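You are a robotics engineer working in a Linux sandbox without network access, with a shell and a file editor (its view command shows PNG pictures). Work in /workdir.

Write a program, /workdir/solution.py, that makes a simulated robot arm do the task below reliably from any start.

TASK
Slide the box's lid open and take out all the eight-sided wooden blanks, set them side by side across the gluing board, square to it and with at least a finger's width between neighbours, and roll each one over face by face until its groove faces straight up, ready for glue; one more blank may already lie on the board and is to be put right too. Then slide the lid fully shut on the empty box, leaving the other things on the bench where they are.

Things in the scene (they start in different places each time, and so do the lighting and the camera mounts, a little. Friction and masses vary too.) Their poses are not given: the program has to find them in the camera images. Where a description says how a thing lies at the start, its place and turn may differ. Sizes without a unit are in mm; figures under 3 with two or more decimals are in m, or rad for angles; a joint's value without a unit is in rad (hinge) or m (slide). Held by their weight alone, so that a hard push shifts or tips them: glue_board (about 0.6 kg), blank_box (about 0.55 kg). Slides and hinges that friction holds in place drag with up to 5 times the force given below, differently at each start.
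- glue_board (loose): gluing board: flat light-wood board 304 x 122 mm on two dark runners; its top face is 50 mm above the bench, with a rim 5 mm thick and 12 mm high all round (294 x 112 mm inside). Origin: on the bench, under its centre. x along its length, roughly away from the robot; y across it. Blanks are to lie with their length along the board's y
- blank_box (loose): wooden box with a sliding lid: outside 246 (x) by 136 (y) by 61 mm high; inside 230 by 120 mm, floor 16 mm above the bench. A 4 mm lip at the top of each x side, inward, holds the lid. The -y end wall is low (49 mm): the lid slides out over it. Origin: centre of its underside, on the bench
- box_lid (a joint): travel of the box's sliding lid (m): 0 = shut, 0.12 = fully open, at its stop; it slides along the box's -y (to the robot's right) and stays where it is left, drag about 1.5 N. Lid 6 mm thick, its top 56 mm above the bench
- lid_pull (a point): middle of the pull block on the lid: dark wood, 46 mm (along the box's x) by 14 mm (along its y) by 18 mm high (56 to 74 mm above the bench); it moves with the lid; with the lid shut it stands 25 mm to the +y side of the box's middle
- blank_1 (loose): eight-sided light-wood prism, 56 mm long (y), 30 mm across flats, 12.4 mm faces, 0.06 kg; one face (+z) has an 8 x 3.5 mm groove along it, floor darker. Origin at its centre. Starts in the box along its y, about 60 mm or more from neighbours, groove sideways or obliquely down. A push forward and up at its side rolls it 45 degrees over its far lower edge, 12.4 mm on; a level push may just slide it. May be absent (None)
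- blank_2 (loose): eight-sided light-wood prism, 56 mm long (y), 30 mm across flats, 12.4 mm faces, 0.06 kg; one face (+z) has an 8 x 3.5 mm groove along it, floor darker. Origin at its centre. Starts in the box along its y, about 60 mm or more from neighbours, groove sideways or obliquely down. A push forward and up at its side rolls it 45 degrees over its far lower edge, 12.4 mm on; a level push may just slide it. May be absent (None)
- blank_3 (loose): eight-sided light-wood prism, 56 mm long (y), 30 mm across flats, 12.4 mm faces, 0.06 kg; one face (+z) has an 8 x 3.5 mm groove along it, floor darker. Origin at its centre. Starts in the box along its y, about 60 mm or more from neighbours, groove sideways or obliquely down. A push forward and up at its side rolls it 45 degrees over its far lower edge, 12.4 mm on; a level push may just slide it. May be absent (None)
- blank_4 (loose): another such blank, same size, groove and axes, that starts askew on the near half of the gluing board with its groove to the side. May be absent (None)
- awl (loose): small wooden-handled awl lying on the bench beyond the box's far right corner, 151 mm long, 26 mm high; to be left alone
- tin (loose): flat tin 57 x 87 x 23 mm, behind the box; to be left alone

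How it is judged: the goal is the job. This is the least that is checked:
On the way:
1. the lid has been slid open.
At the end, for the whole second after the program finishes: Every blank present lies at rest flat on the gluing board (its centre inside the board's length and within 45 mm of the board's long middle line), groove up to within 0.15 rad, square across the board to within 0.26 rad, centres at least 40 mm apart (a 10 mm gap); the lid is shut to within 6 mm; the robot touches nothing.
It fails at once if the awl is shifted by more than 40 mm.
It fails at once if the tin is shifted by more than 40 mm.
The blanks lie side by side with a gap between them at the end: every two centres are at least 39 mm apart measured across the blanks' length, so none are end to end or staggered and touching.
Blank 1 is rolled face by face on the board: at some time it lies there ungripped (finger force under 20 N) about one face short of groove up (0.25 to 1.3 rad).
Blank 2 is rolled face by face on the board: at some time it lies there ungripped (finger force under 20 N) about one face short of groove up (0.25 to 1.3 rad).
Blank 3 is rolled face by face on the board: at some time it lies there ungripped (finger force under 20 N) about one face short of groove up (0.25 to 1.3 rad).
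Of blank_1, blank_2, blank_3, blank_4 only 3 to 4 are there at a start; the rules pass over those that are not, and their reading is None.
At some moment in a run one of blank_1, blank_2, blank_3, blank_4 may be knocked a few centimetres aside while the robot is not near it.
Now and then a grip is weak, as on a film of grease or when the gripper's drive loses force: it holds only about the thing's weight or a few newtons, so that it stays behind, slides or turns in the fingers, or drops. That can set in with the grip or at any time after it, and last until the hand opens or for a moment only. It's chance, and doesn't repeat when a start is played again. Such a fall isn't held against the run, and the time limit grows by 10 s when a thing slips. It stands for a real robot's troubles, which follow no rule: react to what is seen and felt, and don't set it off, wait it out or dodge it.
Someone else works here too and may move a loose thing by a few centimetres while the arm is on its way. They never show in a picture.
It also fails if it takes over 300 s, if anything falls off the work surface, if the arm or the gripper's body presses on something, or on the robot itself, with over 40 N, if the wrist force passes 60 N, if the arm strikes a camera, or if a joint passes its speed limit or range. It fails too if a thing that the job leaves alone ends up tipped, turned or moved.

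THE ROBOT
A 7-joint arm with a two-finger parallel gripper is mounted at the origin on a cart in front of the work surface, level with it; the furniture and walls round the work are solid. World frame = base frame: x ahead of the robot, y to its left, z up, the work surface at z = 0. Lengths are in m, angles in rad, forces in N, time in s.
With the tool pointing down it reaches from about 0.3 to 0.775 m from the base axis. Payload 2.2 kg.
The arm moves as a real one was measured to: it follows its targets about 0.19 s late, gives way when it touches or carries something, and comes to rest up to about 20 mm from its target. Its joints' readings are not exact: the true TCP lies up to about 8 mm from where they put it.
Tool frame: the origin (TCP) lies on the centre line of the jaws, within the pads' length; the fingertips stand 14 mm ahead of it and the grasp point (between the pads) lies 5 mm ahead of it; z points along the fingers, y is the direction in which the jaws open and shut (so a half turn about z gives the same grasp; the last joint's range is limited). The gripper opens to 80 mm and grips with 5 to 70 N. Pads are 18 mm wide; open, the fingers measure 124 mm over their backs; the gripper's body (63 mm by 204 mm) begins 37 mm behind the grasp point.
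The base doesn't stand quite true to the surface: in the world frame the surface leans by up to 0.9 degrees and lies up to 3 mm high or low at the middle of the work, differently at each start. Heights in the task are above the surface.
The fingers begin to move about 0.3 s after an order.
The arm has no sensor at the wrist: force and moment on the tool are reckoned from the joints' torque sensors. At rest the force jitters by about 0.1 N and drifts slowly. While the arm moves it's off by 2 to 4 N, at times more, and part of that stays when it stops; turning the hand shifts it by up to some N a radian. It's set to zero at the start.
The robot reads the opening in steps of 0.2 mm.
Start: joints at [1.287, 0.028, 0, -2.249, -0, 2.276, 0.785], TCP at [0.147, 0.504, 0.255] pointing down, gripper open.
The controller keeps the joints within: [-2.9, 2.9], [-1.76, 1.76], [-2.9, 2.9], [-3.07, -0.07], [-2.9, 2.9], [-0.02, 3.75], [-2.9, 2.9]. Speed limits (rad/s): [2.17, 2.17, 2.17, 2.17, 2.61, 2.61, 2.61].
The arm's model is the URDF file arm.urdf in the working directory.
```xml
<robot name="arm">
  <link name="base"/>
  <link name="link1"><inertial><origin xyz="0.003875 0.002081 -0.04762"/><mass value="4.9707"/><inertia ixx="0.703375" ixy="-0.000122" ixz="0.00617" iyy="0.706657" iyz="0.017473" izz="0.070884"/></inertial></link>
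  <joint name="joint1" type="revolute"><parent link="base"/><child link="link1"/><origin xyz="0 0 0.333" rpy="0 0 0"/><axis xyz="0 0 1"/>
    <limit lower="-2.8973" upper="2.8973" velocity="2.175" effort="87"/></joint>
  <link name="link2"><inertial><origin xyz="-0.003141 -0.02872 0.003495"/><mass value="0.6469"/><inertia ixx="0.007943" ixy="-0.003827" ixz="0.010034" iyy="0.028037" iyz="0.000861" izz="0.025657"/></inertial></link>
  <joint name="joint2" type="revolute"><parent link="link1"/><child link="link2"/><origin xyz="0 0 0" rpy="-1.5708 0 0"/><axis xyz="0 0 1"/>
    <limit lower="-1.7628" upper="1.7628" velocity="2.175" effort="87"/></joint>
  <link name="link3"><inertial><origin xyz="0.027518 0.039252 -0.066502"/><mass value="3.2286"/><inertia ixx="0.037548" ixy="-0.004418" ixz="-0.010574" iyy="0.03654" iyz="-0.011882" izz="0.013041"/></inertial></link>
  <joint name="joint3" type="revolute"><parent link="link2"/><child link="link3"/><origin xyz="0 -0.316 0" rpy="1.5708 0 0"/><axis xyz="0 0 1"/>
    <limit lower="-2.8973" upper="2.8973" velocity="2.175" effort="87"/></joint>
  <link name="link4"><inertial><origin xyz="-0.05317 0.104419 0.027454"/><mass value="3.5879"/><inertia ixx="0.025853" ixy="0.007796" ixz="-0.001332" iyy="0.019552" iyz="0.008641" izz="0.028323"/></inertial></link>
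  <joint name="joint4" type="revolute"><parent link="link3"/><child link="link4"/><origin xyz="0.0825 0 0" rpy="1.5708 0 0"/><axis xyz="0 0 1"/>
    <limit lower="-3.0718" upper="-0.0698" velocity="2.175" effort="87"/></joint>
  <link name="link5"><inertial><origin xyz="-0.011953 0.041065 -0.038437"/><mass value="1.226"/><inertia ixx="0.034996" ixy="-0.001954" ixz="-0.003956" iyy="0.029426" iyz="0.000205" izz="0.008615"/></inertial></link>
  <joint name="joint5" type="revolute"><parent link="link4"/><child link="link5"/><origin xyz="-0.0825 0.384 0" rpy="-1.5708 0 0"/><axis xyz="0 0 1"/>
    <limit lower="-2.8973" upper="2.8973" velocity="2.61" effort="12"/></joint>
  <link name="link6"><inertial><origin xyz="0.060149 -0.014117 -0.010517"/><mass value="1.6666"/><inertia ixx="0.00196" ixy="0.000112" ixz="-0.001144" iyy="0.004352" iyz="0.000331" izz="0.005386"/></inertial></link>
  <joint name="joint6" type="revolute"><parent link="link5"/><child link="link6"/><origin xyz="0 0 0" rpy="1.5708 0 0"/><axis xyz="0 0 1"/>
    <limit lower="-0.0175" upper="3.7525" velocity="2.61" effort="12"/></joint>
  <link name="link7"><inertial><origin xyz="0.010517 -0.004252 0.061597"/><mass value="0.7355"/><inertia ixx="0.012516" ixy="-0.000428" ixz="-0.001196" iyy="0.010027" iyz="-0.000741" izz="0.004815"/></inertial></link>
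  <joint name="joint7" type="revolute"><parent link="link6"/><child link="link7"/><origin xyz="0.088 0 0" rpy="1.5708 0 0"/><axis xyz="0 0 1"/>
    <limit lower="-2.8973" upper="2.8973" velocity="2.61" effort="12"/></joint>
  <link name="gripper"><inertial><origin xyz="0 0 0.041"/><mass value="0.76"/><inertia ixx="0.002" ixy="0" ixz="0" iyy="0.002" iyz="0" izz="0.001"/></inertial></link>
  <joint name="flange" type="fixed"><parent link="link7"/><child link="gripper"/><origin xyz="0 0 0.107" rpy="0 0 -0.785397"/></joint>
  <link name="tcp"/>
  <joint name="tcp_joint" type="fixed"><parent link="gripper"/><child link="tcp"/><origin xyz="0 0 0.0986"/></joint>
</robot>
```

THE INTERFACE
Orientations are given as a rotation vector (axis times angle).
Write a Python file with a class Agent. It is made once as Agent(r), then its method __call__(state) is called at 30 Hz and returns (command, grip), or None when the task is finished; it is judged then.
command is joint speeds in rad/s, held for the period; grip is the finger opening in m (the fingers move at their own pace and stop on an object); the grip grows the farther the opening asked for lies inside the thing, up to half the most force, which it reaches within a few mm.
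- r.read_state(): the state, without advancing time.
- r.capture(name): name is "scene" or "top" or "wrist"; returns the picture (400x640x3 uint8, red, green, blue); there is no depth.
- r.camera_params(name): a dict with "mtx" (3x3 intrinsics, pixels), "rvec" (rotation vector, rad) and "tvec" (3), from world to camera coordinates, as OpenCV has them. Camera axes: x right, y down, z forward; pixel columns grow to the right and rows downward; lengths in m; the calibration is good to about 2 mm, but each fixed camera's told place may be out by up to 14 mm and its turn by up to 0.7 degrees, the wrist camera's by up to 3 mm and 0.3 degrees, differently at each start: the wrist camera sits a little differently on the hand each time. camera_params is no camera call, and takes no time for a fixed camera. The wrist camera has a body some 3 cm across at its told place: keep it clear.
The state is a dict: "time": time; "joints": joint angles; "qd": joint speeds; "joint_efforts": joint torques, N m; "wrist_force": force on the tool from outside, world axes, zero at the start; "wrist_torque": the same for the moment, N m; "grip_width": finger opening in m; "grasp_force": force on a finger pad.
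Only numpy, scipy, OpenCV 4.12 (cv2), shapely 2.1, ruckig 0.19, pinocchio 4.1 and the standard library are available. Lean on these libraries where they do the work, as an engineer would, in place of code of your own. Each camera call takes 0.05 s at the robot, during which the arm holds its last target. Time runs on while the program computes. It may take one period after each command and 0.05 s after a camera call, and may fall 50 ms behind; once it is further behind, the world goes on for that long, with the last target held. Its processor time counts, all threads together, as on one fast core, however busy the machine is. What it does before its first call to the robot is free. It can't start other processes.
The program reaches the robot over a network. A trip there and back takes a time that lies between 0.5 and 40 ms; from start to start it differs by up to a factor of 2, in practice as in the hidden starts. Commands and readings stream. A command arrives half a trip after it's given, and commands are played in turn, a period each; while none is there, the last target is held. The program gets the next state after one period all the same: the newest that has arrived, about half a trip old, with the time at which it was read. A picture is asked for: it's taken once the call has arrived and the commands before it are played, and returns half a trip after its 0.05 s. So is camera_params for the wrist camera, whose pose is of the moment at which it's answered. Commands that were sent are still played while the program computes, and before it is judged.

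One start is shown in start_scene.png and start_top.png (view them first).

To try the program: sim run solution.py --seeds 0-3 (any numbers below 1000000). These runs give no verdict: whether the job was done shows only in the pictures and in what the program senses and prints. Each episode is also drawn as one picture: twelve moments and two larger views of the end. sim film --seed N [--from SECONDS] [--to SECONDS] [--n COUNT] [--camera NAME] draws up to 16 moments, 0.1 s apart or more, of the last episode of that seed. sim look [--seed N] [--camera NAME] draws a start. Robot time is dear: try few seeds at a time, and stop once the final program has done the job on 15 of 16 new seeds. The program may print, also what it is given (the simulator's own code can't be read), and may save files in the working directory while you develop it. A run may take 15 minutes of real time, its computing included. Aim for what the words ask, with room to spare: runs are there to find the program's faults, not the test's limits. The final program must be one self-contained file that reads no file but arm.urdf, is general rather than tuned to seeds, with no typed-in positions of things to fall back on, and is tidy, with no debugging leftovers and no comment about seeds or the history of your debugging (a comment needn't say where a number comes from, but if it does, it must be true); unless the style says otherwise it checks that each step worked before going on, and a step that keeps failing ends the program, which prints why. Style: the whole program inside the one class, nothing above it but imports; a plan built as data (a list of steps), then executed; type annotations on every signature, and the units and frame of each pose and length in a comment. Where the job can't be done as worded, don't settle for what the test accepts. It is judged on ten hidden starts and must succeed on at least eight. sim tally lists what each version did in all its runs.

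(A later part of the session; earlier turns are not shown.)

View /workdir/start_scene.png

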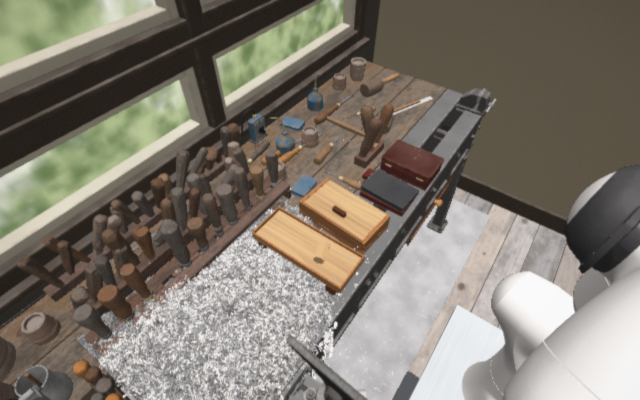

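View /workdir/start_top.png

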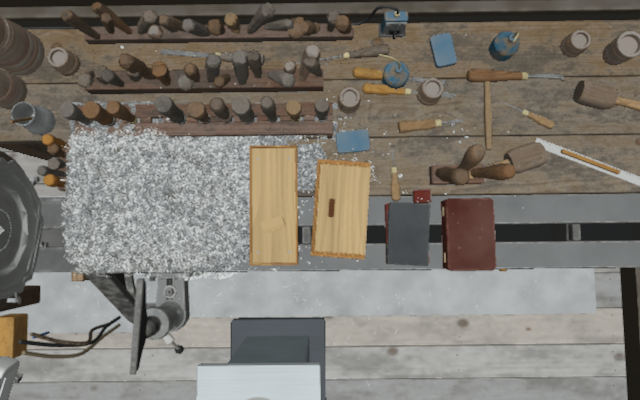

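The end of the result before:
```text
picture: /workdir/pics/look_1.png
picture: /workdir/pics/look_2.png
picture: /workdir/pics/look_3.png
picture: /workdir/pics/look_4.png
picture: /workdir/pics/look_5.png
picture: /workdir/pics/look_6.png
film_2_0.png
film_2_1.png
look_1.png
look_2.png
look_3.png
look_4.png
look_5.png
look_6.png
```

```bash
cd /workdir; python -c "
import cv2,numpy as np
ims=[cv2.imread(f'pics/look_{i}.png') for i in range(1,7)]
print(ims[0].shape)
h,w=ims[0].shape[:2];s=w/640
c=[cv2.resize(i[int(100*s):int(300*s),int(200*s):int(480*s)],(560,400),interpolation=cv2.INTER_CUBIC) for i in ims]
cv2.imwrite('dev/m.png',np.vstack([np.hstack(c[:3]),np.hstack(c[3:])]))"
```

View /workdir/dev/m.png

```text
(400, 640, 3)
```

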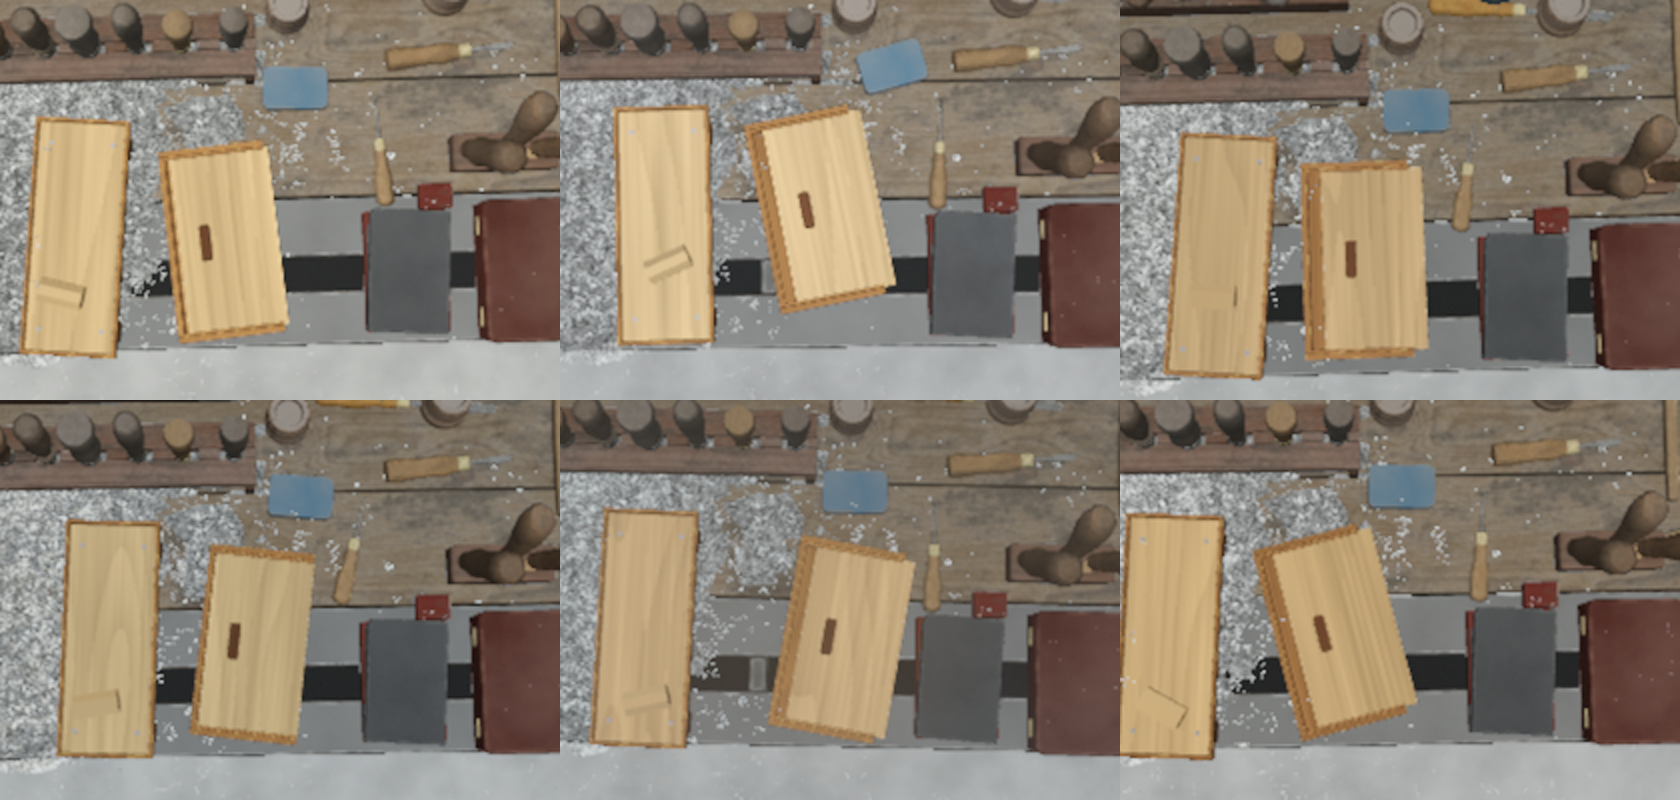

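```bash
cd /workdir; cat > dev/g.py <<'E'
import numpy as np, cv2, pinocchio as pin
np.set_printoptions(precision=4,suppress=True)
m=pin.buildModelFromUrdf('arm.urdf'); d=m.createData(); f=m.getFrameId('tcp')
q=np.array([ 1.28689771e+00,  3.36865627e-02,  1.04323048e-04, -2.24791975e+00,-8.84043809e-06,  2.27632020e+00,  7.85404364e-01])
pin.framesForwardKinematics(m,d,q); T=d.oMf[f].homogeneous; print(T)
def X(r,t):
    M=np.eye(4);M[:3,:3]=cv2.Rodrigues(np.array(r))[0];M[:3,3]=t;return np.linalg.inv(M)
print(np.linalg.inv(T)@X([-2.75306681,  0.3938873 ,  0.07314358],[0.00460434, 0.44506215, 0.52242286]))
print(X([0.75665309, -2.69655674,  0.91476978],[0.39742614, 0.39959694, 0.84196609]))
C=X([ 2.1694683 , -2.17671642,  0.08776307],[-0.14705609,  0.624414  ,  1.33577286]);print(C)
for u,v in [(822-600,985-675),(875-600,990-675),(835-600,858-675),(928-600,930-675)]:
    u*=640/600;v*=400/450
    r=C[:3,:3]@np.array([(u-315)/524.9,(v-193.9)/524.9,1]);print(C[:3,3]+r*(0.06-C[2,3])/r[2])
E
python dev/g.py; python -c "
import cv2,numpy as np
for i in range(1,7):
  im=cv2.imread(f'pics/look_{i}.png');h=cv2.cvtColor(im,cv2.COLOR_BGR2HSV)
  print(h[200,245 if i!=6 else 220],h[220,325],h[140,500],h[125,410])
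ims=[]
for i in range(1,7):
  im=cv2.imread(f'pics/look_{i}.png');h=cv2.cvtColor(im,cv2.COLOR_BGR2HSV)
  ims.append(cv2.inRange(h,(10,70,120),(25,255,255)))
cv2.imwrite('dev/m.png',np.vstack([np.hstack(ims[:3]),np.hstack(ims[3:])]))
"
```

View /workdir/dev/m.png

```text
[[ 0.28    0.96   -0.0015  0.147 ]
 [ 0.96   -0.28   -0.0051  0.5039]
 [-0.0053 -0.     -1.      0.252 ]
 [ 0.      0.      0.      1.    ]]
[[-0.0005 -0.9366 -0.3504  0.0764]
 [ 1.     -0.0003 -0.0007 -0.0041]
 [ 0.0006 -0.3504  0.9366 -0.0786]
 [ 0.      0.      0.      1.    ]]
[[-0.8503 -0.4054  0.3355  0.2174]
 [-0.5259  0.6784 -0.5131  0.3699]
 [-0.0196 -0.6128 -0.79    0.9178]
 [ 0.      0.      0.      1.    ]]
[[-0.003  -0.9961  0.0877  0.5044]
 [-1.      0.0036  0.007  -0.1586]
 [-0.0072 -0.0877 -0.9961  1.3843]
 [ 0.      0.      0.      1.    ]]
[0.4167 0.0468 0.06  ]
[ 0.4053 -0.0946  0.06  ]
[0.7015 0.0143 0.06  ]
[ 0.5379 -0.2369  0.06  ]
[ 19  90 223] [ 19  90 223] [ 17  62 147] [ 17 104 162]
[ 19  82 222] [ 19  81 227] [ 17  48 132] [ 16 108 130]
[ 18  94 195] [ 18  95 188] [ 18  57 125] [ 18  47 135]
[ 20  85 188] [ 20  87 182] [ 18  51 121] [ 18  46 133]
[ 18  88 198] [ 18  90 190] [ 18  48 116] [ 17  49 119]
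[ 19  99 204] [ 18 102 190] [ 17  57 134] [ 16 105 138]
```

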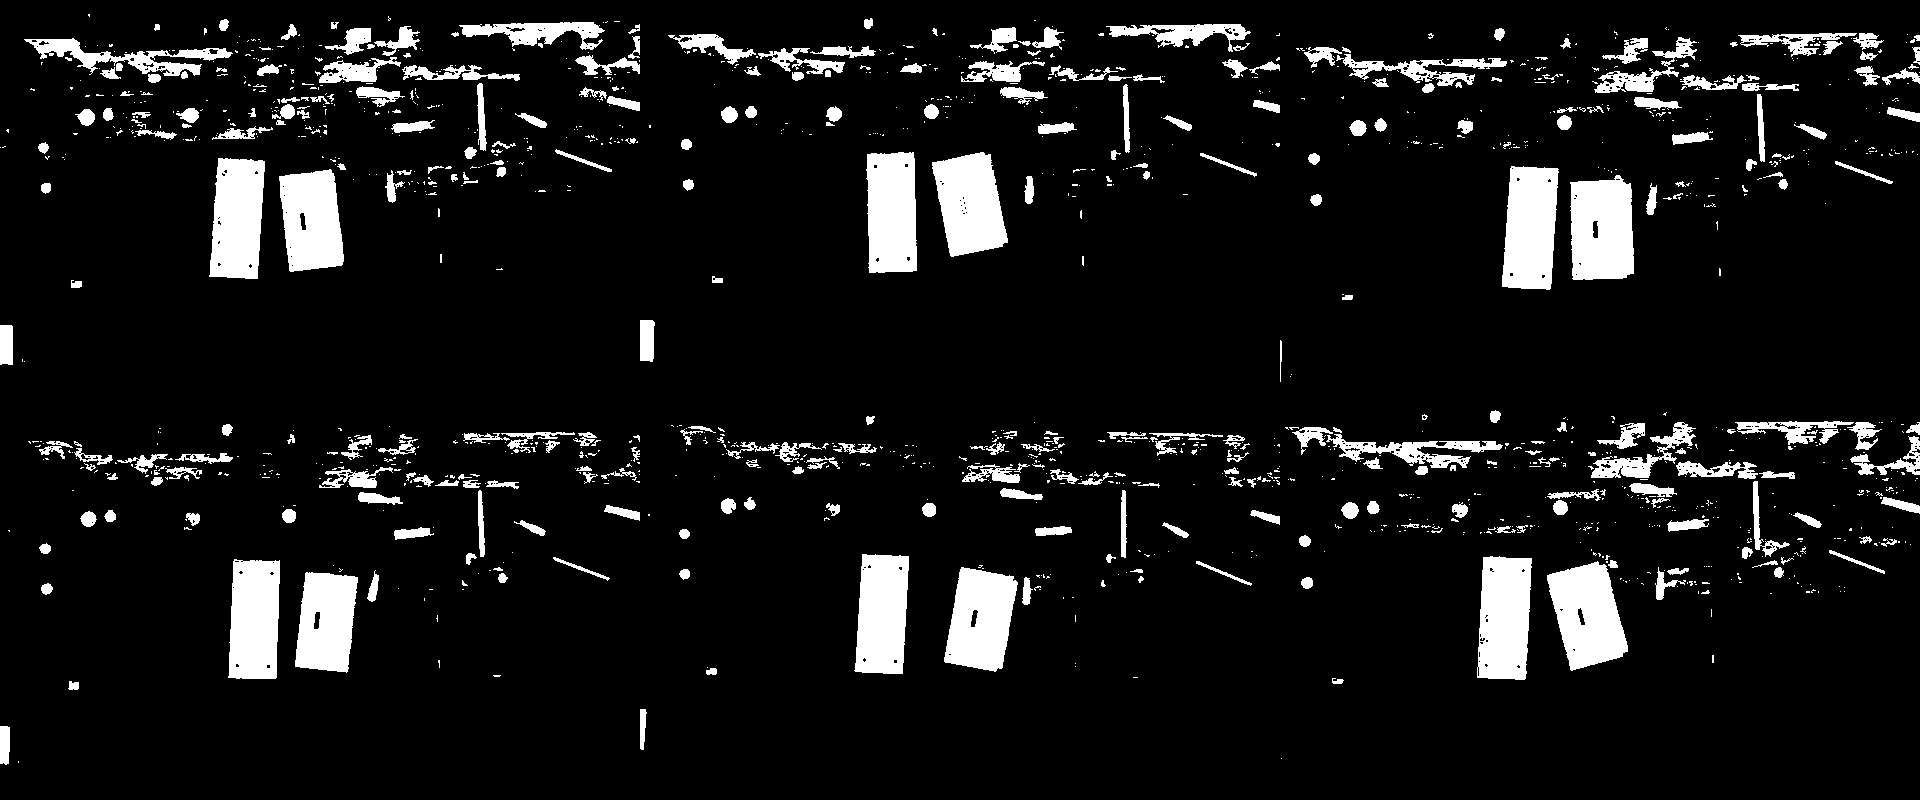

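```bash
cd /workdir; cat > dev/base.txt <<'E'
import numpy as np, cv2, pickle, os, time
import pinocchio as pin
from scipy.spatial.transform import Rotation as Ro
np.set_printoptions(precision=4,suppress=True,linewidth=160)
class Base:
    def __init__(s,r):
        s.r=r; s.m=pin.buildModelFromUrdf('arm.urdf'); s.d=s.m.createData(); s.f=s.m.getFrameId('tcp')
        s.g=None; s.grip=0.08; s.log=[]; s.shots=[]; s.off=np.zeros(7); s.hist=[]
    def fk(s,q):
        pin.framesForwardKinematics(s.m,s.d,q); return s.d.oMf[s.f].homogeneous.copy()
    def ik(s,p,R,q):
        q=q.copy()
        for i in range(20):
            T=s.fk(q); e=np.r_[p-T[:3,3],pin.log3(R@T[:3,:3].T)]
            if np.abs(e).max()<1e-5: break
            J=pin.computeFrameJacobian(s.m,s.d,q,s.f,pin.LOCAL_WORLD_ALIGNED)
            Ji=J.T@np.linalg.inv(J@J.T+1e-5*np.eye(6)); n=np.zeros(7); n[2]=-0.1*q[2]
            q+=Ji@e+n-Ji@(J@n)
        return q
    def rot(s,yaw,tilt=0,roll=0):
        return Ro.from_euler('ZYX',[yaw,tilt,roll]).as_matrix()@np.diag([1,-1,-1.])
    def __call__(s,st):
        s.st=st
        if s.g is None:
            s.qc=st['joints'].copy(); s.qd=s.qc.copy(); T=s.fk(s.qc); s.p=T[:3,3]; s.R=T[:3,:3]; s.g=s.run(); s.tag=int(abs(s.r.camera_params('top')['tvec'][0])*1e5)
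        try: next(s.g)
        except StopIteration:
            pickle.dump((s.log,s.shots),open(f'dev/{s.name}_{s.tag}.pk','wb')); print('tag',s.tag); return None
        v=np.clip((s.qd+s.off-s.qc)*30,-1.8,1.8); s.qc=s.qc+v/30
        s.log.append(dict(st,qc=s.qc.copy(),qdes=s.qd.copy(),grip=s.grip))
        return v,s.grip
    def move(s,p,R,T):
        p=np.array(p,float); p0,R0=s.p,s.R; w=pin.log3(R@R0.T); n=int(T*30)
        for i in range(1,n+1):
            u=i/n; u=u**3*(10-15*u+6*u*u)
            s.p=p0+(p-p0)*u; s.R=pin.exp3(w*u)@R0; s.qd=s.ik(s.p,s.R,s.qd); yield
    def wait(s,T):
        for i in range(int(T*30)): yield
    def settle(s,T,k=0.08):
        yield from s.wait(0.35)
        for i in range(int(T*30)):
            s.off+=k*(s.qd-s.st['joints']); yield
    def err(s,l=''):
        T=s.fk(s.st['joints']); print(l,'t %.1f'%s.st['time'],'err',(T[:3,3]-s.p)*1e3,pin.log3(T[:3,:3]@s.R.T),'F',s.st['wrist_force'],'w',s.st['grip_width'],s.st['grasp_force'])
    def shot(s,c='wrist'):
        im=s.r.capture(c); cp=s.r.camera_params(c); s.shots.append((c,im,cp,s.st['joints'].copy(),s.st['grip_width'])); return im,cp
    def back(s,cp,uv,z):
        R=cv2.Rodrigues(cp['rvec'])[0]; o=-R.T@cp['tvec']; uv=np.atleast_2d(uv)
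        d=np.c_[uv,np.ones(len(uv))]@np.linalg.inv(cp['mtx']).T@R
        return o+d*((z-o[2])/d[:,2])[:,None]
    def rects(s):
        im,cp=s.shot('top'); h=cv2.cvtColor(im,cv2.COLOR_RGB2HSV); m=cv2.morphologyEx(cv2.inRange(h,(10,70,120),(25,255,255)),cv2.MORPH_OPEN,np.ones((5,5)))
        out=[]
        for c in cv2.findContours(m,cv2.RETR_EXTERNAL,cv2.CHAIN_APPROX_NONE)[0]:
            if cv2.contourArea(c)<3500: continue
            P=s.back(cp,c[:,0],0.06); (x,y),(a,b),t=cv2.minAreaRect(P[:,:2].astype('f'))
            t=np.radians(t)
            if a<b: a,b,t=b,a,t+np.pi/2
            t=(t+np.pi/2)%np.pi-np.pi/2
            if .2<a<.35 and .1<b<.18: out.append((a,b,x,y,t))
        out.sort(); print(np.array(out)); return np.array(out[0][2:]),np.array(out[-1][2:])
    def at(s,o,x,y,z):
        c,n=np.cos(o[2]),np.sin(o[2]); return np.array([o[0]+c*x-n*y,o[1]+n*x+c*y,z])
E
cat dev/base.txt - > dev/p1.py <<'E'
class Agent(Base):
    name='p1'
    def run(s):
        box,board=s.rects()
        for p,R,T in [(s.at(board,0,0,.25),s.rot(board[2]+np.pi/2),3),(s.at(board,-.07,0,.16),s.rot(board[2]+np.pi/2),1.5),(s.at(board,-.07,0,.16),s.rot(board[2]),1.8),(s.at(box,0,0,.25),s.rot(box[2]+np.pi/2),2),(s.at(box,0,0.0,.15),s.rot(box[2]),2)]:
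            yield from s.move(p,R,T); yield from s.wait(.6); s.err('raw')
            yield from s.settle(1.); s.err('set'); im,cp=s.shot()
        h=cv2.cvtColor(im,cv2.COLOR_RGB2HSV); 
        m=cv2.inRange(h,(3,90,20),(16,255,int(0.55*np.median(h[150:250,250:400,2])))); m=cv2.morphologyEx(m,cv2.MORPH_OPEN,np.ones((9,9)))
        cs=[c for c in cv2.findContours(m,cv2.RETR_EXTERNAL,cv2.CHAIN_APPROX_NONE)[0] if cv2.contourArea(c)>1000]
        ps=[s.back(cp,c[:,0].mean(0),.068)[0] for c in cs]; print(ps)
        p=min(ps,key=lambda p:np.linalg.norm(p-s.at(box,0,.02,.07))); o=np.r_[p[:2],box[2]]
        s.grip=.045
        yield from s.move(s.at(o,0,0,.1),s.R,1); yield from s.settle(.6); s.err(); s.shot()
        yield from s.move(s.at(o,0,0,.076),s.R,1); yield from s.settle(.6); s.err(); s.shot()
        s.grip=0; yield from s.wait(1.2); s.err('grip'); s.shot()
        for k in range(1,5):
            yield from s.move(s.at(o,0,-.028*k,.076),s.R,.8); yield from s.wait(.4); s.err('pull')
        s.grip=.05; yield from s.wait(1); 
        yield from s.move(s.p+[0,0,.08],s.R,1)
        for p,R,T in [(s.at(box,0,0,.22),s.rot(box[2]+np.pi/2),2),(s.at(box,0,0,.14),s.rot(box[2]+np.pi/2),1.2),(s.at(box,0,0.03,.16),s.rot(box[2]+np.pi/2,0.35),1.5)]:
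            yield from s.move(p,R,T); yield from s.settle(.6); s.err('set'); im,cp=s.shot()
        s.grip=0; yield from s.wait(1.2); s.shot(); s.shot('top'); s.shot('scene')
E
time sim run dev/p1.py --seeds 3
```

```text
seed 3: ran (42.67 s, 0.07 s of it while the program computed)
  peaks (forces smoothed over 0.04 s; joint_speed as a share of its limit): {'wrist_N': 6.51, 'joint_speed': 0.69}; upsets: ['blank_4 knocked at 36.8 s']
  printed:
    [[ 0.2474  0.1528  0.5729 -0.2053  0.1841]
     [ 0.3053  0.1219  0.5539 -0.006   0.0187]]
    raw t 3.6 err [ 0.1346 -0.5206 -2.4719] [-0.0142 -0.0182 -0.0068] F [-1.1214 -2.3072 -2.8373] w 0.08000399999999999 0.0
    set t 5.0 err [0.1257 0.0861 0.0062] [0.0001 0.     0.0004] F [-3.3992 -0.6546 -1.9966] w 0.08000399999999999 0.0
    raw t 7.1 err [4.832  0.0518 0.7715] [ 0.004   0.0341 -0.0035] F [-0.0416  0.6246  1.135 ] w 0.08000399999999999 0.0
    set t 8.5 err [ 0.5009  0.3217 -1.1598] [ 0.0034  0.0007 -0.002 ] F [-0.4379 -1.5783 -3.1892] w 0.08000399999999999 0.0
    raw t 10.9 err [-0.6707 -1.3433  0.7078] [ 0.0018 -0.0023  0.0336] F [-1.4899 -1.5308 -3.3802] w 0.08000399999999999 0.0
    set t 12.2 err [-0.6408  0.0363  0.7223] [ 0.0009 -0.0023 -0.0015] F [-0.6333 -1.7287 -4.0918] w 0.08000399999999999 0.0
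    raw t 14.9 err [-3.3025  5.9742  2.582 ] [-0.0094 -0.0307 -0.0352] F [-3.2523 -0.5992 -3.4352] w 0.08000399999999999 0.0
    set t 16.2 err [ 1.1747 -0.4653 -0.9217] [0.001  0.0006 0.0005] F [-0.8775 -1.696  -0.7629] w 0.08000399999999999 0.0
    raw t 18.9 err [ 3.38   -3.8614  1.746 ] [0.0027 0.0305 0.0425] F [ 2.4535 -3.4989 -0.9993] w 0.08000399999999999 0.0
    set t 20.2 err [ 1.6077 -0.3663 -2.8763] [ 0.0005  0.0009 -0.0013] F [-0.8876 -1.5745 -1.1749] w 0.08000399999999999 0.0
    [array([ 0.5691, -0.1844,  0.068 ])]
     t 22.2 err [-4.3776  3.5746  2.6189] [ 0.0016 -0.0017 -0.003 ] F [ 0.2435 -3.0458 -0.6711] w 0.044974 0.0
     t 24.2 err [-0.4105  0.1608  0.5315] [-0.0015 -0.0045 -0.0004] F [-0.9436 -0.449  -1.7927] w 0.044974 0.0
    grip t 25.4 err [ 0.7538  0.21   -0.3334] [-0.0014 -0.0048  0.0007] F [-1.7931  0.0997 -0.8281] w 0.013786 34.98164176940918
    pull t 26.7 err [ 1.3106  2.1523 -0.253 ] [-0.0082 -0.0179 -0.0299] F [-0.9052  0.9147 -0.5309] w 0.013786 34.98222291469574
    pull t 27.9 err [ 1.0729  1.8104 -0.2001] [-0.0089 -0.0171 -0.0316] F [-1.7224 -0.7894 -2.5167] w 0.013786 34.98173654079437
    pull t 29.1 err [ 0.5969 10.0762 -0.1164] [-0.0035 -0.0114 -0.0447] F [-1.2466  5.5144 -0.8259] w 0.013786 35.25239109992981
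    pull t 30.3 err [-0.9194  8.7629 -0.0779] [-0.0027 -0.0088 -0.0507] F [-2.1295  4.2168  2.1   ] w 0.013786 35.28084933757782
    set t 35.2 err [ 2.5538 -2.1167 -1.2019] [-0.0111  0.0002 -0.0021] F [ 0.0989 -1.6571 -2.205 ] w 0.049946 0.0
    set t 37.4 err [-4.8412  1.4636  2.726 ] [-0.0001  0.0035  0.0001] F [-0.0216 -0.6305 -0.2167] w 0.049946 0.0
    set t 39.9 err [ 1.9741  0.8136 -1.3947] [0.0012 0.0017 0.0042] F [-1.3878 -1.2276 -1.1965] w 0.049946 0.0
    tag 16136
seed 3 drawn, picture: /workdir/pics/film_3_3.png
1 run

real	1m41.459s
user	0m0.046s
sys	0m0.026s
```

```bash
cd /workdir; cat > dev/show.py <<'E'
import pickle,sys,cv2,numpy as np
log,shots=pickle.load(open(sys.argv[1],'rb'))[:2]
idx=[int(a) for a in sys.argv[2:]] or range(len(shots))
ims=[]
for i in idx:
    im=shots[i][1][:,:,::-1].copy(); cv2.putText(im,str(i),(5,20),0,.7,(0,255,255),2); ims.append(im)
while len(ims)%3: ims.append(ims[0]*0)
cv2.imwrite('dev/m.png',np.vstack([np.hstack(ims[i:i+3]) for i in range(0,len(ims),3)]))
E
python dev/show.py dev/p1_16136.pk 1 2 3 4 5 6 7 8 9 10 11 12
```

View /workdir/dev/m.png

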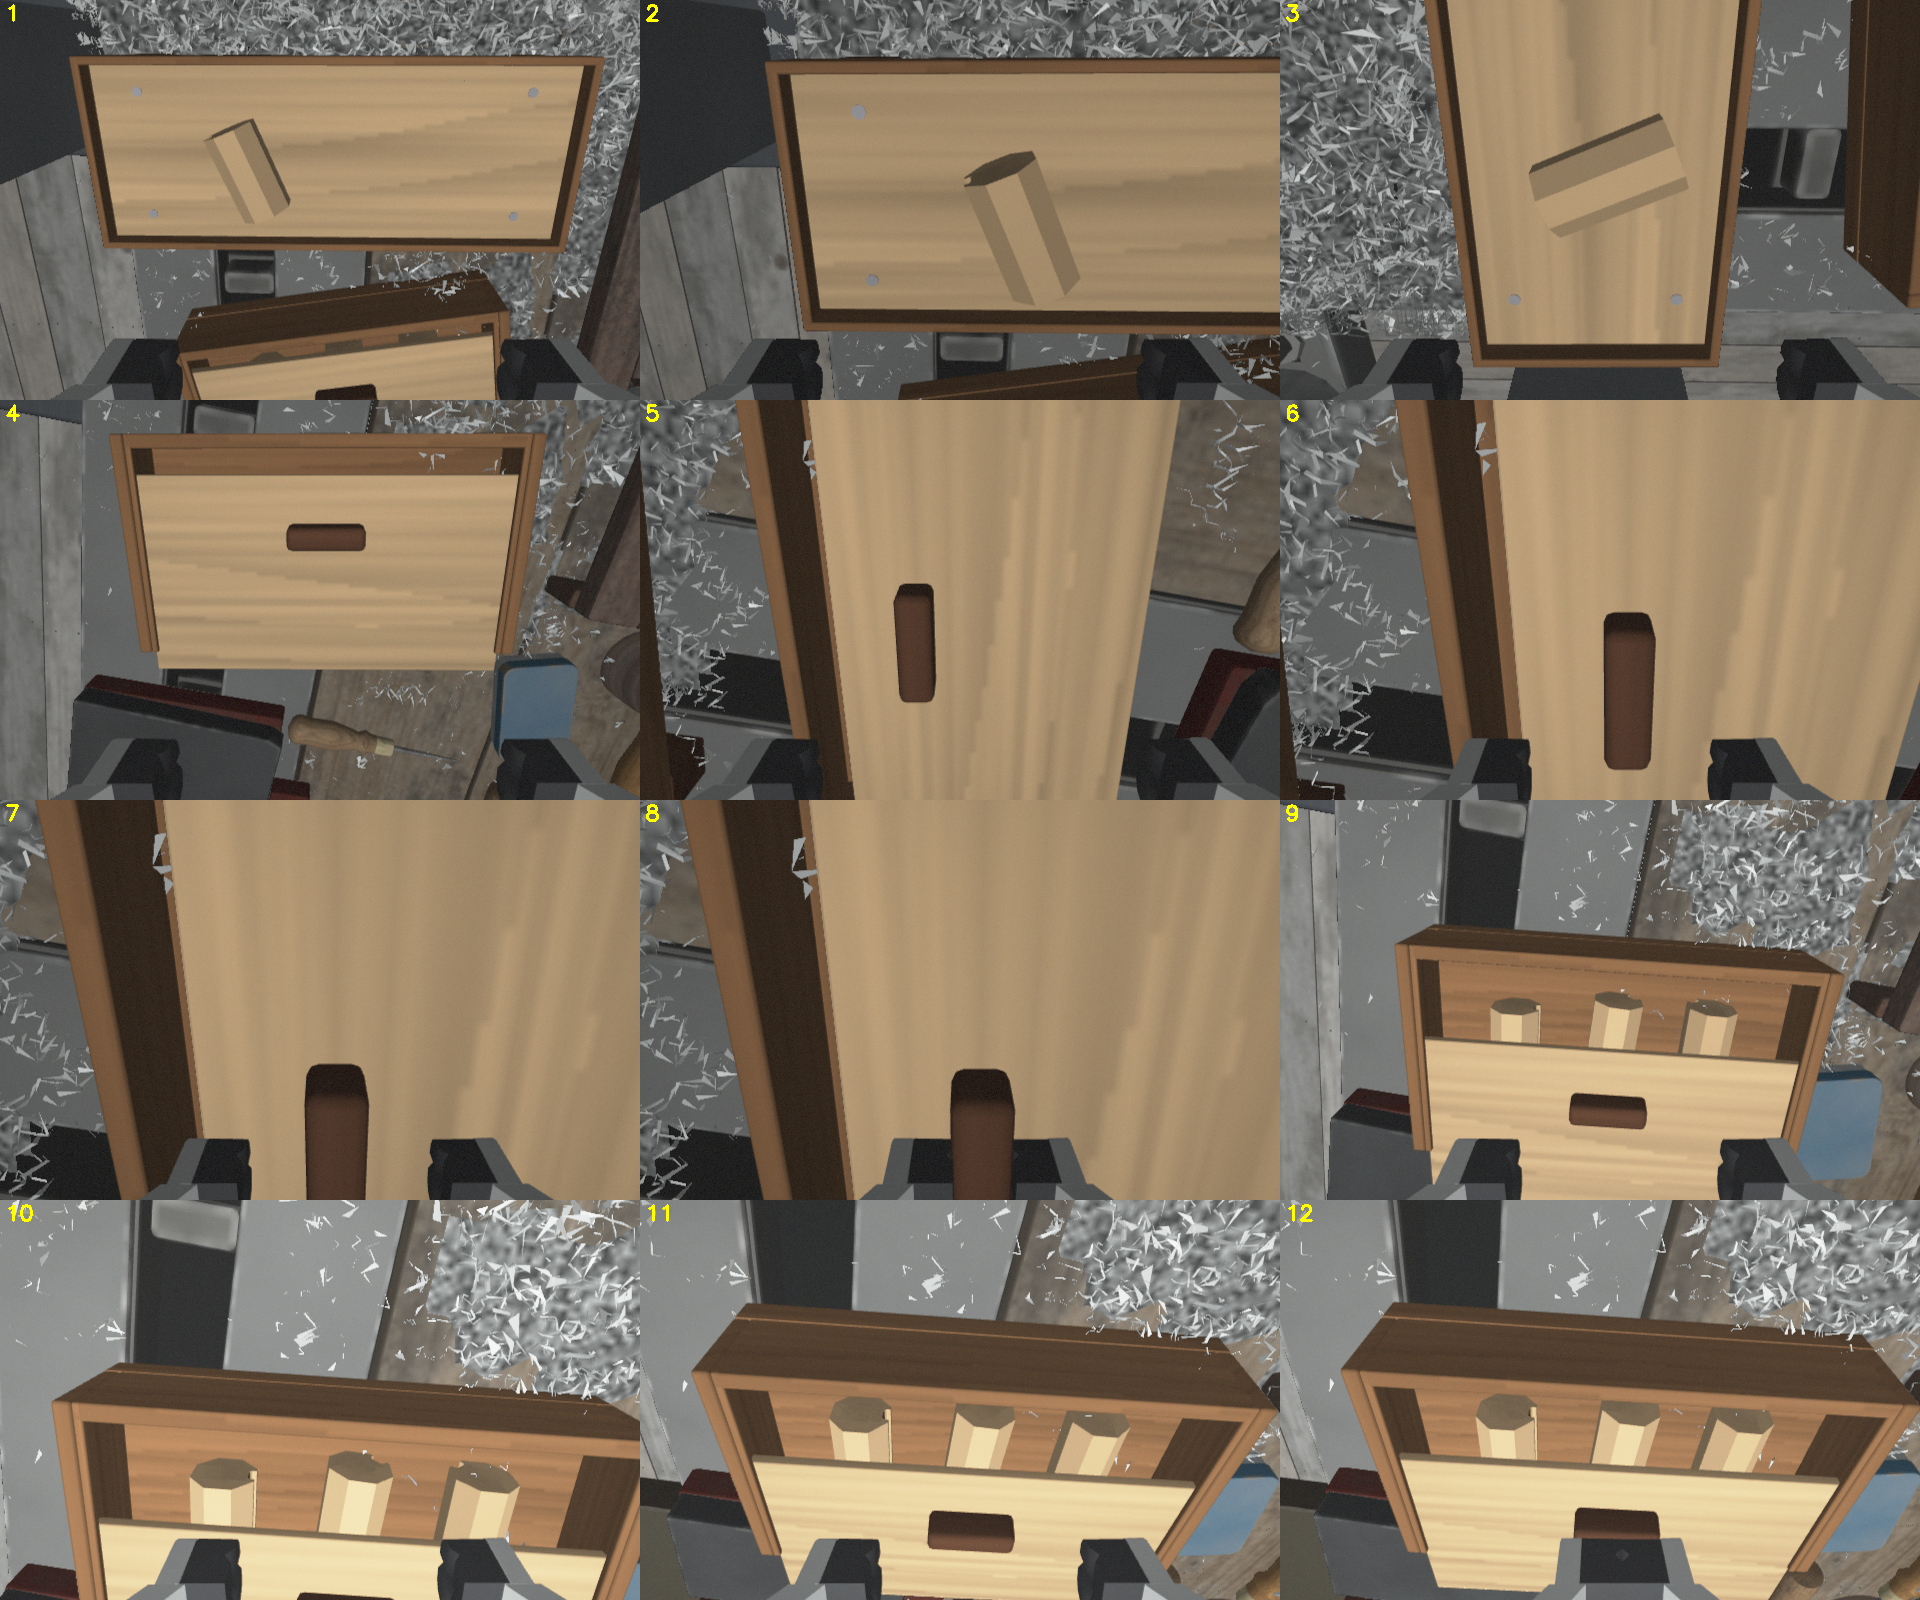

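```bash
cd /workdir; sim film --seed 3 --from 25 --to 31 --n 12 --camera top; python - <<'E'
import pickle,numpy as np,pinocchio as pin
np.set_printoptions(precision=1,suppress=True,linewidth=160)
log,sh=pickle.load(open('dev/p1_16136.pk','rb'))
m=pin.buildModelFromUrdf('arm.urdf'); d=m.createData(); f=m.getFrameId('tcp')
def fk(q):
    pin.framesForwardKinematics(m,d,q); return d.oMf[f].translation.copy()*1e3
for l in log[::3]:
    if 25<l['time']<31: print('%.2f'%l['time'],fk(l['joints']),fk(l['qdes']),fk(l['qc']),l['wrist_force'],l['wrist_torque']*10)
E
```

```text
picture: /workdir/pics/part_0_3.png
25.01 [ 569.8 -184.2   75.7] [ 569.1 -184.4   76. ] [ 571.7 -185.4   74.5] [-1.8 -0.  -0.7] [ 0.2  2.3 -0.1]
25.11 [ 569.8 -184.2   75.7] [ 569.1 -184.4   76. ] [ 571.7 -185.4   74.5] [-1.8  0.1 -0.8] [0.4 2.2 0. ]
25.21 [ 569.8 -184.2   75.7] [ 569.1 -184.4   76. ] [ 571.7 -185.4   74.5] [-1.8  0.  -0.8] [0.2 2.2 0.1]
25.31 [ 569.8 -184.2   75.7] [ 569.1 -184.4   76. ] [ 571.7 -185.4   74.5] [-1.8  0.1 -0.8] [0.3 2.4 0. ]
25.41 [ 569.8 -184.2   75.7] [ 569.1 -184.4   76. ] [ 571.7 -185.4   74.5] [-1.8  0.1 -0.8] [0.4 2.2 0.2]
25.56 [ 569.8 -184.2   75.7] [ 569.2 -184.9   76. ] [ 571.8 -185.8   74.5] [-1.8  0.1 -0.9] [0.5 2.3 0.2]
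25.66 [ 569.8 -184.2   75.7] [ 569.6 -187.3   76. ] [ 572.2 -188.3   74.5] [-1.8  0.3 -0.7] [0.4 2.3 0.2]
25.76 [ 569.8 -184.3   75.7] [ 570.5 -192.    76. ] [ 573.  -193.1   74.4] [-2.   1.1 -0.7] [ 2.3  2.4 -0.1]
25.86 [ 569.9 -184.7   75.7] [ 571.6 -198.2   76. ] [ 574.2 -199.3   74.4] [-0.9  1.  -1. ] [ 2.8  2.  -0.1]
25.96 [ 570.6 -187.3   75.7] [ 572.8 -204.4   76. ] [ 575.3 -205.6   74.4] [-0.   2.4 -2.6] [4.2 2.2 0.2]
26.06 [ 571.8 -192.4   75.7] [ 573.7 -209.1   76. ] [ 576.1 -210.3   74.4] [-0.7  1.4 -3.5] [4.  3.3 0.1]
26.16 [ 573.1 -198.9   75.7] [ 574.1 -211.5   76. ] [ 576.6 -212.8   74.4] [ 0.1  2.  -1.7] [4.7 3.  0.3]
26.26 [ 574.3 -204.9   75.7] [ 574.2 -212.    76. ] [ 576.6 -213.2   74.4] [-1.5  0.8 -1.8] [ 4.3  5.1 -0. ]
26.36 [ 575.1 -208.7   75.7] [ 574.2 -212.    76. ] [ 576.6 -213.2   74.4] [-1.   1.3 -0.3] [4.6 4.7 0.1]
26.46 [ 575.5 -209.8   75.7] [ 574.2 -212.    76. ] [ 576.6 -213.2   74.4] [-1.2  1.1 -0.1] [4.7 5.8 0.2]
26.56 [ 575.5 -209.8   75.7] [ 574.2 -212.    76. ] [ 576.6 -213.2   74.4] [-1.   0.9 -0.6] [4.  5.3 0. ]
26.66 [ 575.5 -209.8   75.7] [ 574.2 -212.    76. ] [ 576.6 -213.2   74.4] [-1.   0.9 -0.5] [3.9 5.3 0.2]
26.76 [ 575.5 -209.8   75.7] [ 574.3 -212.4   76. ] [ 576.7 -213.7   74.4] [-0.9  0.9 -0.6] [ 3.9  5.4 -0.2]
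26.86 [ 575.5 -209.8   75.7] [ 574.7 -214.8   76. ] [ 577.2 -216.1   74.4] [-1.   0.8 -0.6] [ 3.9  5.3 -0.1]
26.96 [ 575.5 -209.9   75.8] [ 575.6 -219.5   76. ] [ 578.  -220.9   74.4] [-0.9  1.8 -0.4] [ 5.8  5.3 -0.2]
27.06 [ 575.8 -210.6   75.8] [ 576.8 -225.7   76. ] [ 579.1 -227.1   74.4] [-0.5  1.5 -1. ] [ 5.4  4.5 -0.3]
27.16 [ 576.5 -213.6   75.8] [ 577.9 -231.9   76. ] [ 580.2 -233.4   74.3] [ 0.2  0.1 -1.7] [ 4.9  3.9 -0.6]
27.26 [ 577.5 -219.1   75.8] [ 578.8 -236.6   76. ] [ 581.1 -238.2   74.3] [-1.8  0.2 -3.1] [ 4.6  5.6 -0.7]
27.36 [ 578.5 -226.    75.8] [ 579.2 -239.    76. ] [ 581.5 -240.6   74.3] [-1.  -0.5 -1.7] [ 4.   4.7 -0.7]
27.46 [ 579.3 -232.3   75.8] [ 579.3 -239.5   76. ] [ 581.6 -241.1   74.3] [-1.3  1.1 -2.5] [ 4.9  5.6 -0. ]
27.56 [ 580.  -236.4   75.8] [ 579.3 -239.5   76. ] [ 581.6 -241.1   74.3] [-2.   0.9 -2.5] [4.7 6.4 0.1]
27.66 [ 580.4 -237.7   75.8] [ 579.3 -239.5   76. ] [ 581.6 -241.1   74.3] [-1.9 -0.2 -2.1] [ 3.8  7.2 -0.4]
27.76 [ 580.4 -237.7   75.8] [ 579.3 -239.5   76. ] [ 581.6 -241.1   74.3] [-1.7 -0.8 -2.6] [ 2.8  7.  -0.6]
27.86 [ 580.4 -237.7   75.8] [ 579.3 -239.5   76. ] [ 581.6 -241.1   74.3] [-1.7 -0.8 -2.5] [ 2.9  6.9 -0.7]
27.96 [ 580.4 -237.7   75.8] [ 579.4 -239.9   76. ] [ 581.7 -241.5   74.3] [-1.7 -0.8 -2.5] [ 2.7  6.9 -0.7]
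28.06 [ 580.4 -237.7   75.8] [ 579.9 -242.3   76. ] [ 582.1 -243.9   74.3] [-1.8 -0.7 -2.5] [ 2.9  7.  -0.6]
28.16 [ 580.4 -237.7   75.8] [ 580.7 -247.1   76. ] [ 582.9 -248.7   74.3] [-1.9  0.3 -2.5] [ 5.   7.  -0.6]
28.26 [ 580.7 -238.5   75.8] [ 581.9 -253.3   76. ] [ 584.  -255.    74.3] [-0.8 -0.  -3.4] [ 4.7  5.8 -0.7]
28.36 [ 581.5 -241.4   75.8] [ 583.  -259.4   76. ] [ 585.1 -261.3   74.3] [ 0.   0.1 -2.2] [ 4.7  4.1 -1. ]
28.46 [ 582.5 -246.7   75.9] [ 583.9 -264.2   76. ] [ 586.  -266.    74.3] [ 1.   4.7 -3. ] [11.2  2.3 -2.4]
28.56 [ 583.5 -250.2   75.9] [ 584.4 -266.6   76. ] [ 586.4 -268.5   74.3] [-0.8  5.1 -1.1] [12.6  5.8 -5. ]
28.66 [ 584.2 -253.2   75.9] [ 584.5 -267.    76. ] [ 586.5 -268.9   74.3] [-0.8  5.9  0. ] [12.5  5.  -4.7]
28.76 [ 584.7 -255.6   75.9] [ 584.5 -267.    76. ] [ 586.5 -268.9   74.3] [-1.4  6.  -0.7] [12.4  5.9 -4.6]
28.86 [ 585.  -256.7   75.9] [ 584.5 -267.    76. ] [ 586.5 -268.9   74.3] [-1.3  5.7 -0.7] [12.2  6.3 -4.8]
28.96 [ 585.  -256.9   75.9] [ 584.5 -267.    76. ] [ 586.5 -268.9   74.3] [-1.3  5.6 -0.8] [11.6  6.4 -4.8]
29.06 [ 585.1 -256.9   75.9] [ 584.5 -267.    76. ] [ 586.5 -268.9   74.3] [-1.3  5.6 -0.9] [11.7  6.2 -4.8]
29.16 [ 585.1 -256.9   75.9] [ 584.5 -267.5   76. ] [ 586.5 -269.4   74.3] [-1.3  5.6 -0.9] [11.7  6.2 -4.9]
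29.26 [ 585.1 -256.9   75.9] [ 585.  -269.9   76. ] [ 587.  -271.8   74.3] [-1.4  5.7 -0.8] [12.2  6.4 -4.8]
29.36 [ 585.1 -257.1   75.9] [ 585.9 -274.6   76. ] [ 587.8 -276.6   74.2] [-1.3  6.1 -0.8] [12.5  6.4 -4.6]
29.46 [ 585.4 -258.4   75.9] [ 587.  -280.8   76. ] [ 588.9 -282.9   74.2] [-0.5  6.3 -0.6] [12.9  5.1 -5. ]
29.56 [ 585.8 -261.8   75.9] [ 588.2 -287.    76. ] [ 590.  -289.1   74.2] [-0.   5.3 -0.7] [12.2  4.8 -5.7]
29.66 [ 586.5 -267.4   75.9] [ 589.  -291.7   76. ] [ 590.8 -293.9   74.2] [-0.8  6.1 -0.1] [12.6  4.7 -5.1]
29.76 [ 587.2 -274.    75.9] [ 589.5 -294.1   76. ] [ 591.2 -296.4   74.2] [-1.5  6.2  0.4] [12.3  5.5 -4.9]
29.86 [ 587.9 -280.1   75.9] [ 589.6 -294.5   76. ] [ 591.3 -296.8   74.2] [-2.5  5.6  0.7] [11.9  6.5 -5. ]
29.96 [ 588.4 -284.1   75.9] [ 589.6 -294.5   76. ] [ 591.3 -296.8   74.2] [-2.   4.6  1.3] [10.8  6.4 -5.1]
30.06 [ 588.6 -285.7   75.9] [ 589.6 -294.5   76. ] [ 591.3 -296.8   74.2] [-1.7  5.   2.2] [11.1  6.3 -5.1]
30.16 [ 588.7 -285.8   75.9] [ 589.6 -294.5   76. ] [ 591.3 -296.8   74.2] [-2.1  4.1  2.2] [10.   6.7 -5.6]
30.26 [ 588.7 -285.8   75.9] [ 589.6 -294.5   76. ] [ 591.3 -296.8   74.2] [-2.1  4.2  2.2] [ 9.9  6.7 -5.3]
30.36 [ 588.7 -285.8   75.9] [ 589.6 -294.5   76. ] [ 591.3 -296.8   74.2] [-2.   4.2  2.1] [ 9.8  6.7 -5.4]
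30.46 [ 588.7 -285.8   75.9] [ 589.6 -294.5   76. ] [ 591.3 -296.8   74.2] [-2.1  4.2  2.2] [ 9.9  6.8 -5.5]
30.56 [ 588.7 -285.8   75.9] [ 589.6 -294.5   76. ] [ 591.3 -296.8   74.2] [-2.1  4.2  2.1] [10.   7.  -5.3]
30.66 [ 589.3 -286.7   76.2] [ 589.6 -294.5   76. ] [ 591.3 -296.8   74.2] [ 0.2 -0.5 -0.9] [-0.2  0.3 -0.2]
30.76 [ 590.6 -290.3   76.4] [ 589.6 -294.5   76. ] [ 591.3 -296.8   74.2] [-0.3 -0.3 -0.5] [-0.3  0.7 -0.1]
30.86 [ 590.8 -293.3   75.9] [ 589.6 -294.5   76. ] [ 591.3 -296.8   74.2] [-0.6 -0.7 -0.4] [-0.6  1.  -0.3]
30.96 [ 590.8 -294.6   75.2] [ 589.6 -294.5   76. ] [ 591.3 -296.8   74.2] [-0.1 -0.5  0.3] [-0.4  0.1 -0.2]
```

View /workdir/pics/part_0_3.png

```bash
cd /workdir; python - <<'E'
import pickle,numpy as np,cv2
log,sh=pickle.load(open('dev/p1_16136.pk','rb'))
a=[cv2.resize(sh[i][1][100:300,200:480,::-1],None,fx=3,fy=3,interpolation=cv2.INTER_CUBIC) for i in (0,13)]
b=cv2.resize(sh[14][1][100:300,200:480,::-1],None,fx=3,fy=3,interpolation=cv2.INTER_CUBIC)
c=cv2.resize(sh[2][1][120:320,240:520,::-1],None,fx=3,fy=3,interpolation=cv2.INTER_CUBIC)
cv2.imwrite('dev/m.png',np.vstack([np.hstack(a),np.hstack([b,c])]))
E
```

View /workdir/dev/m.png

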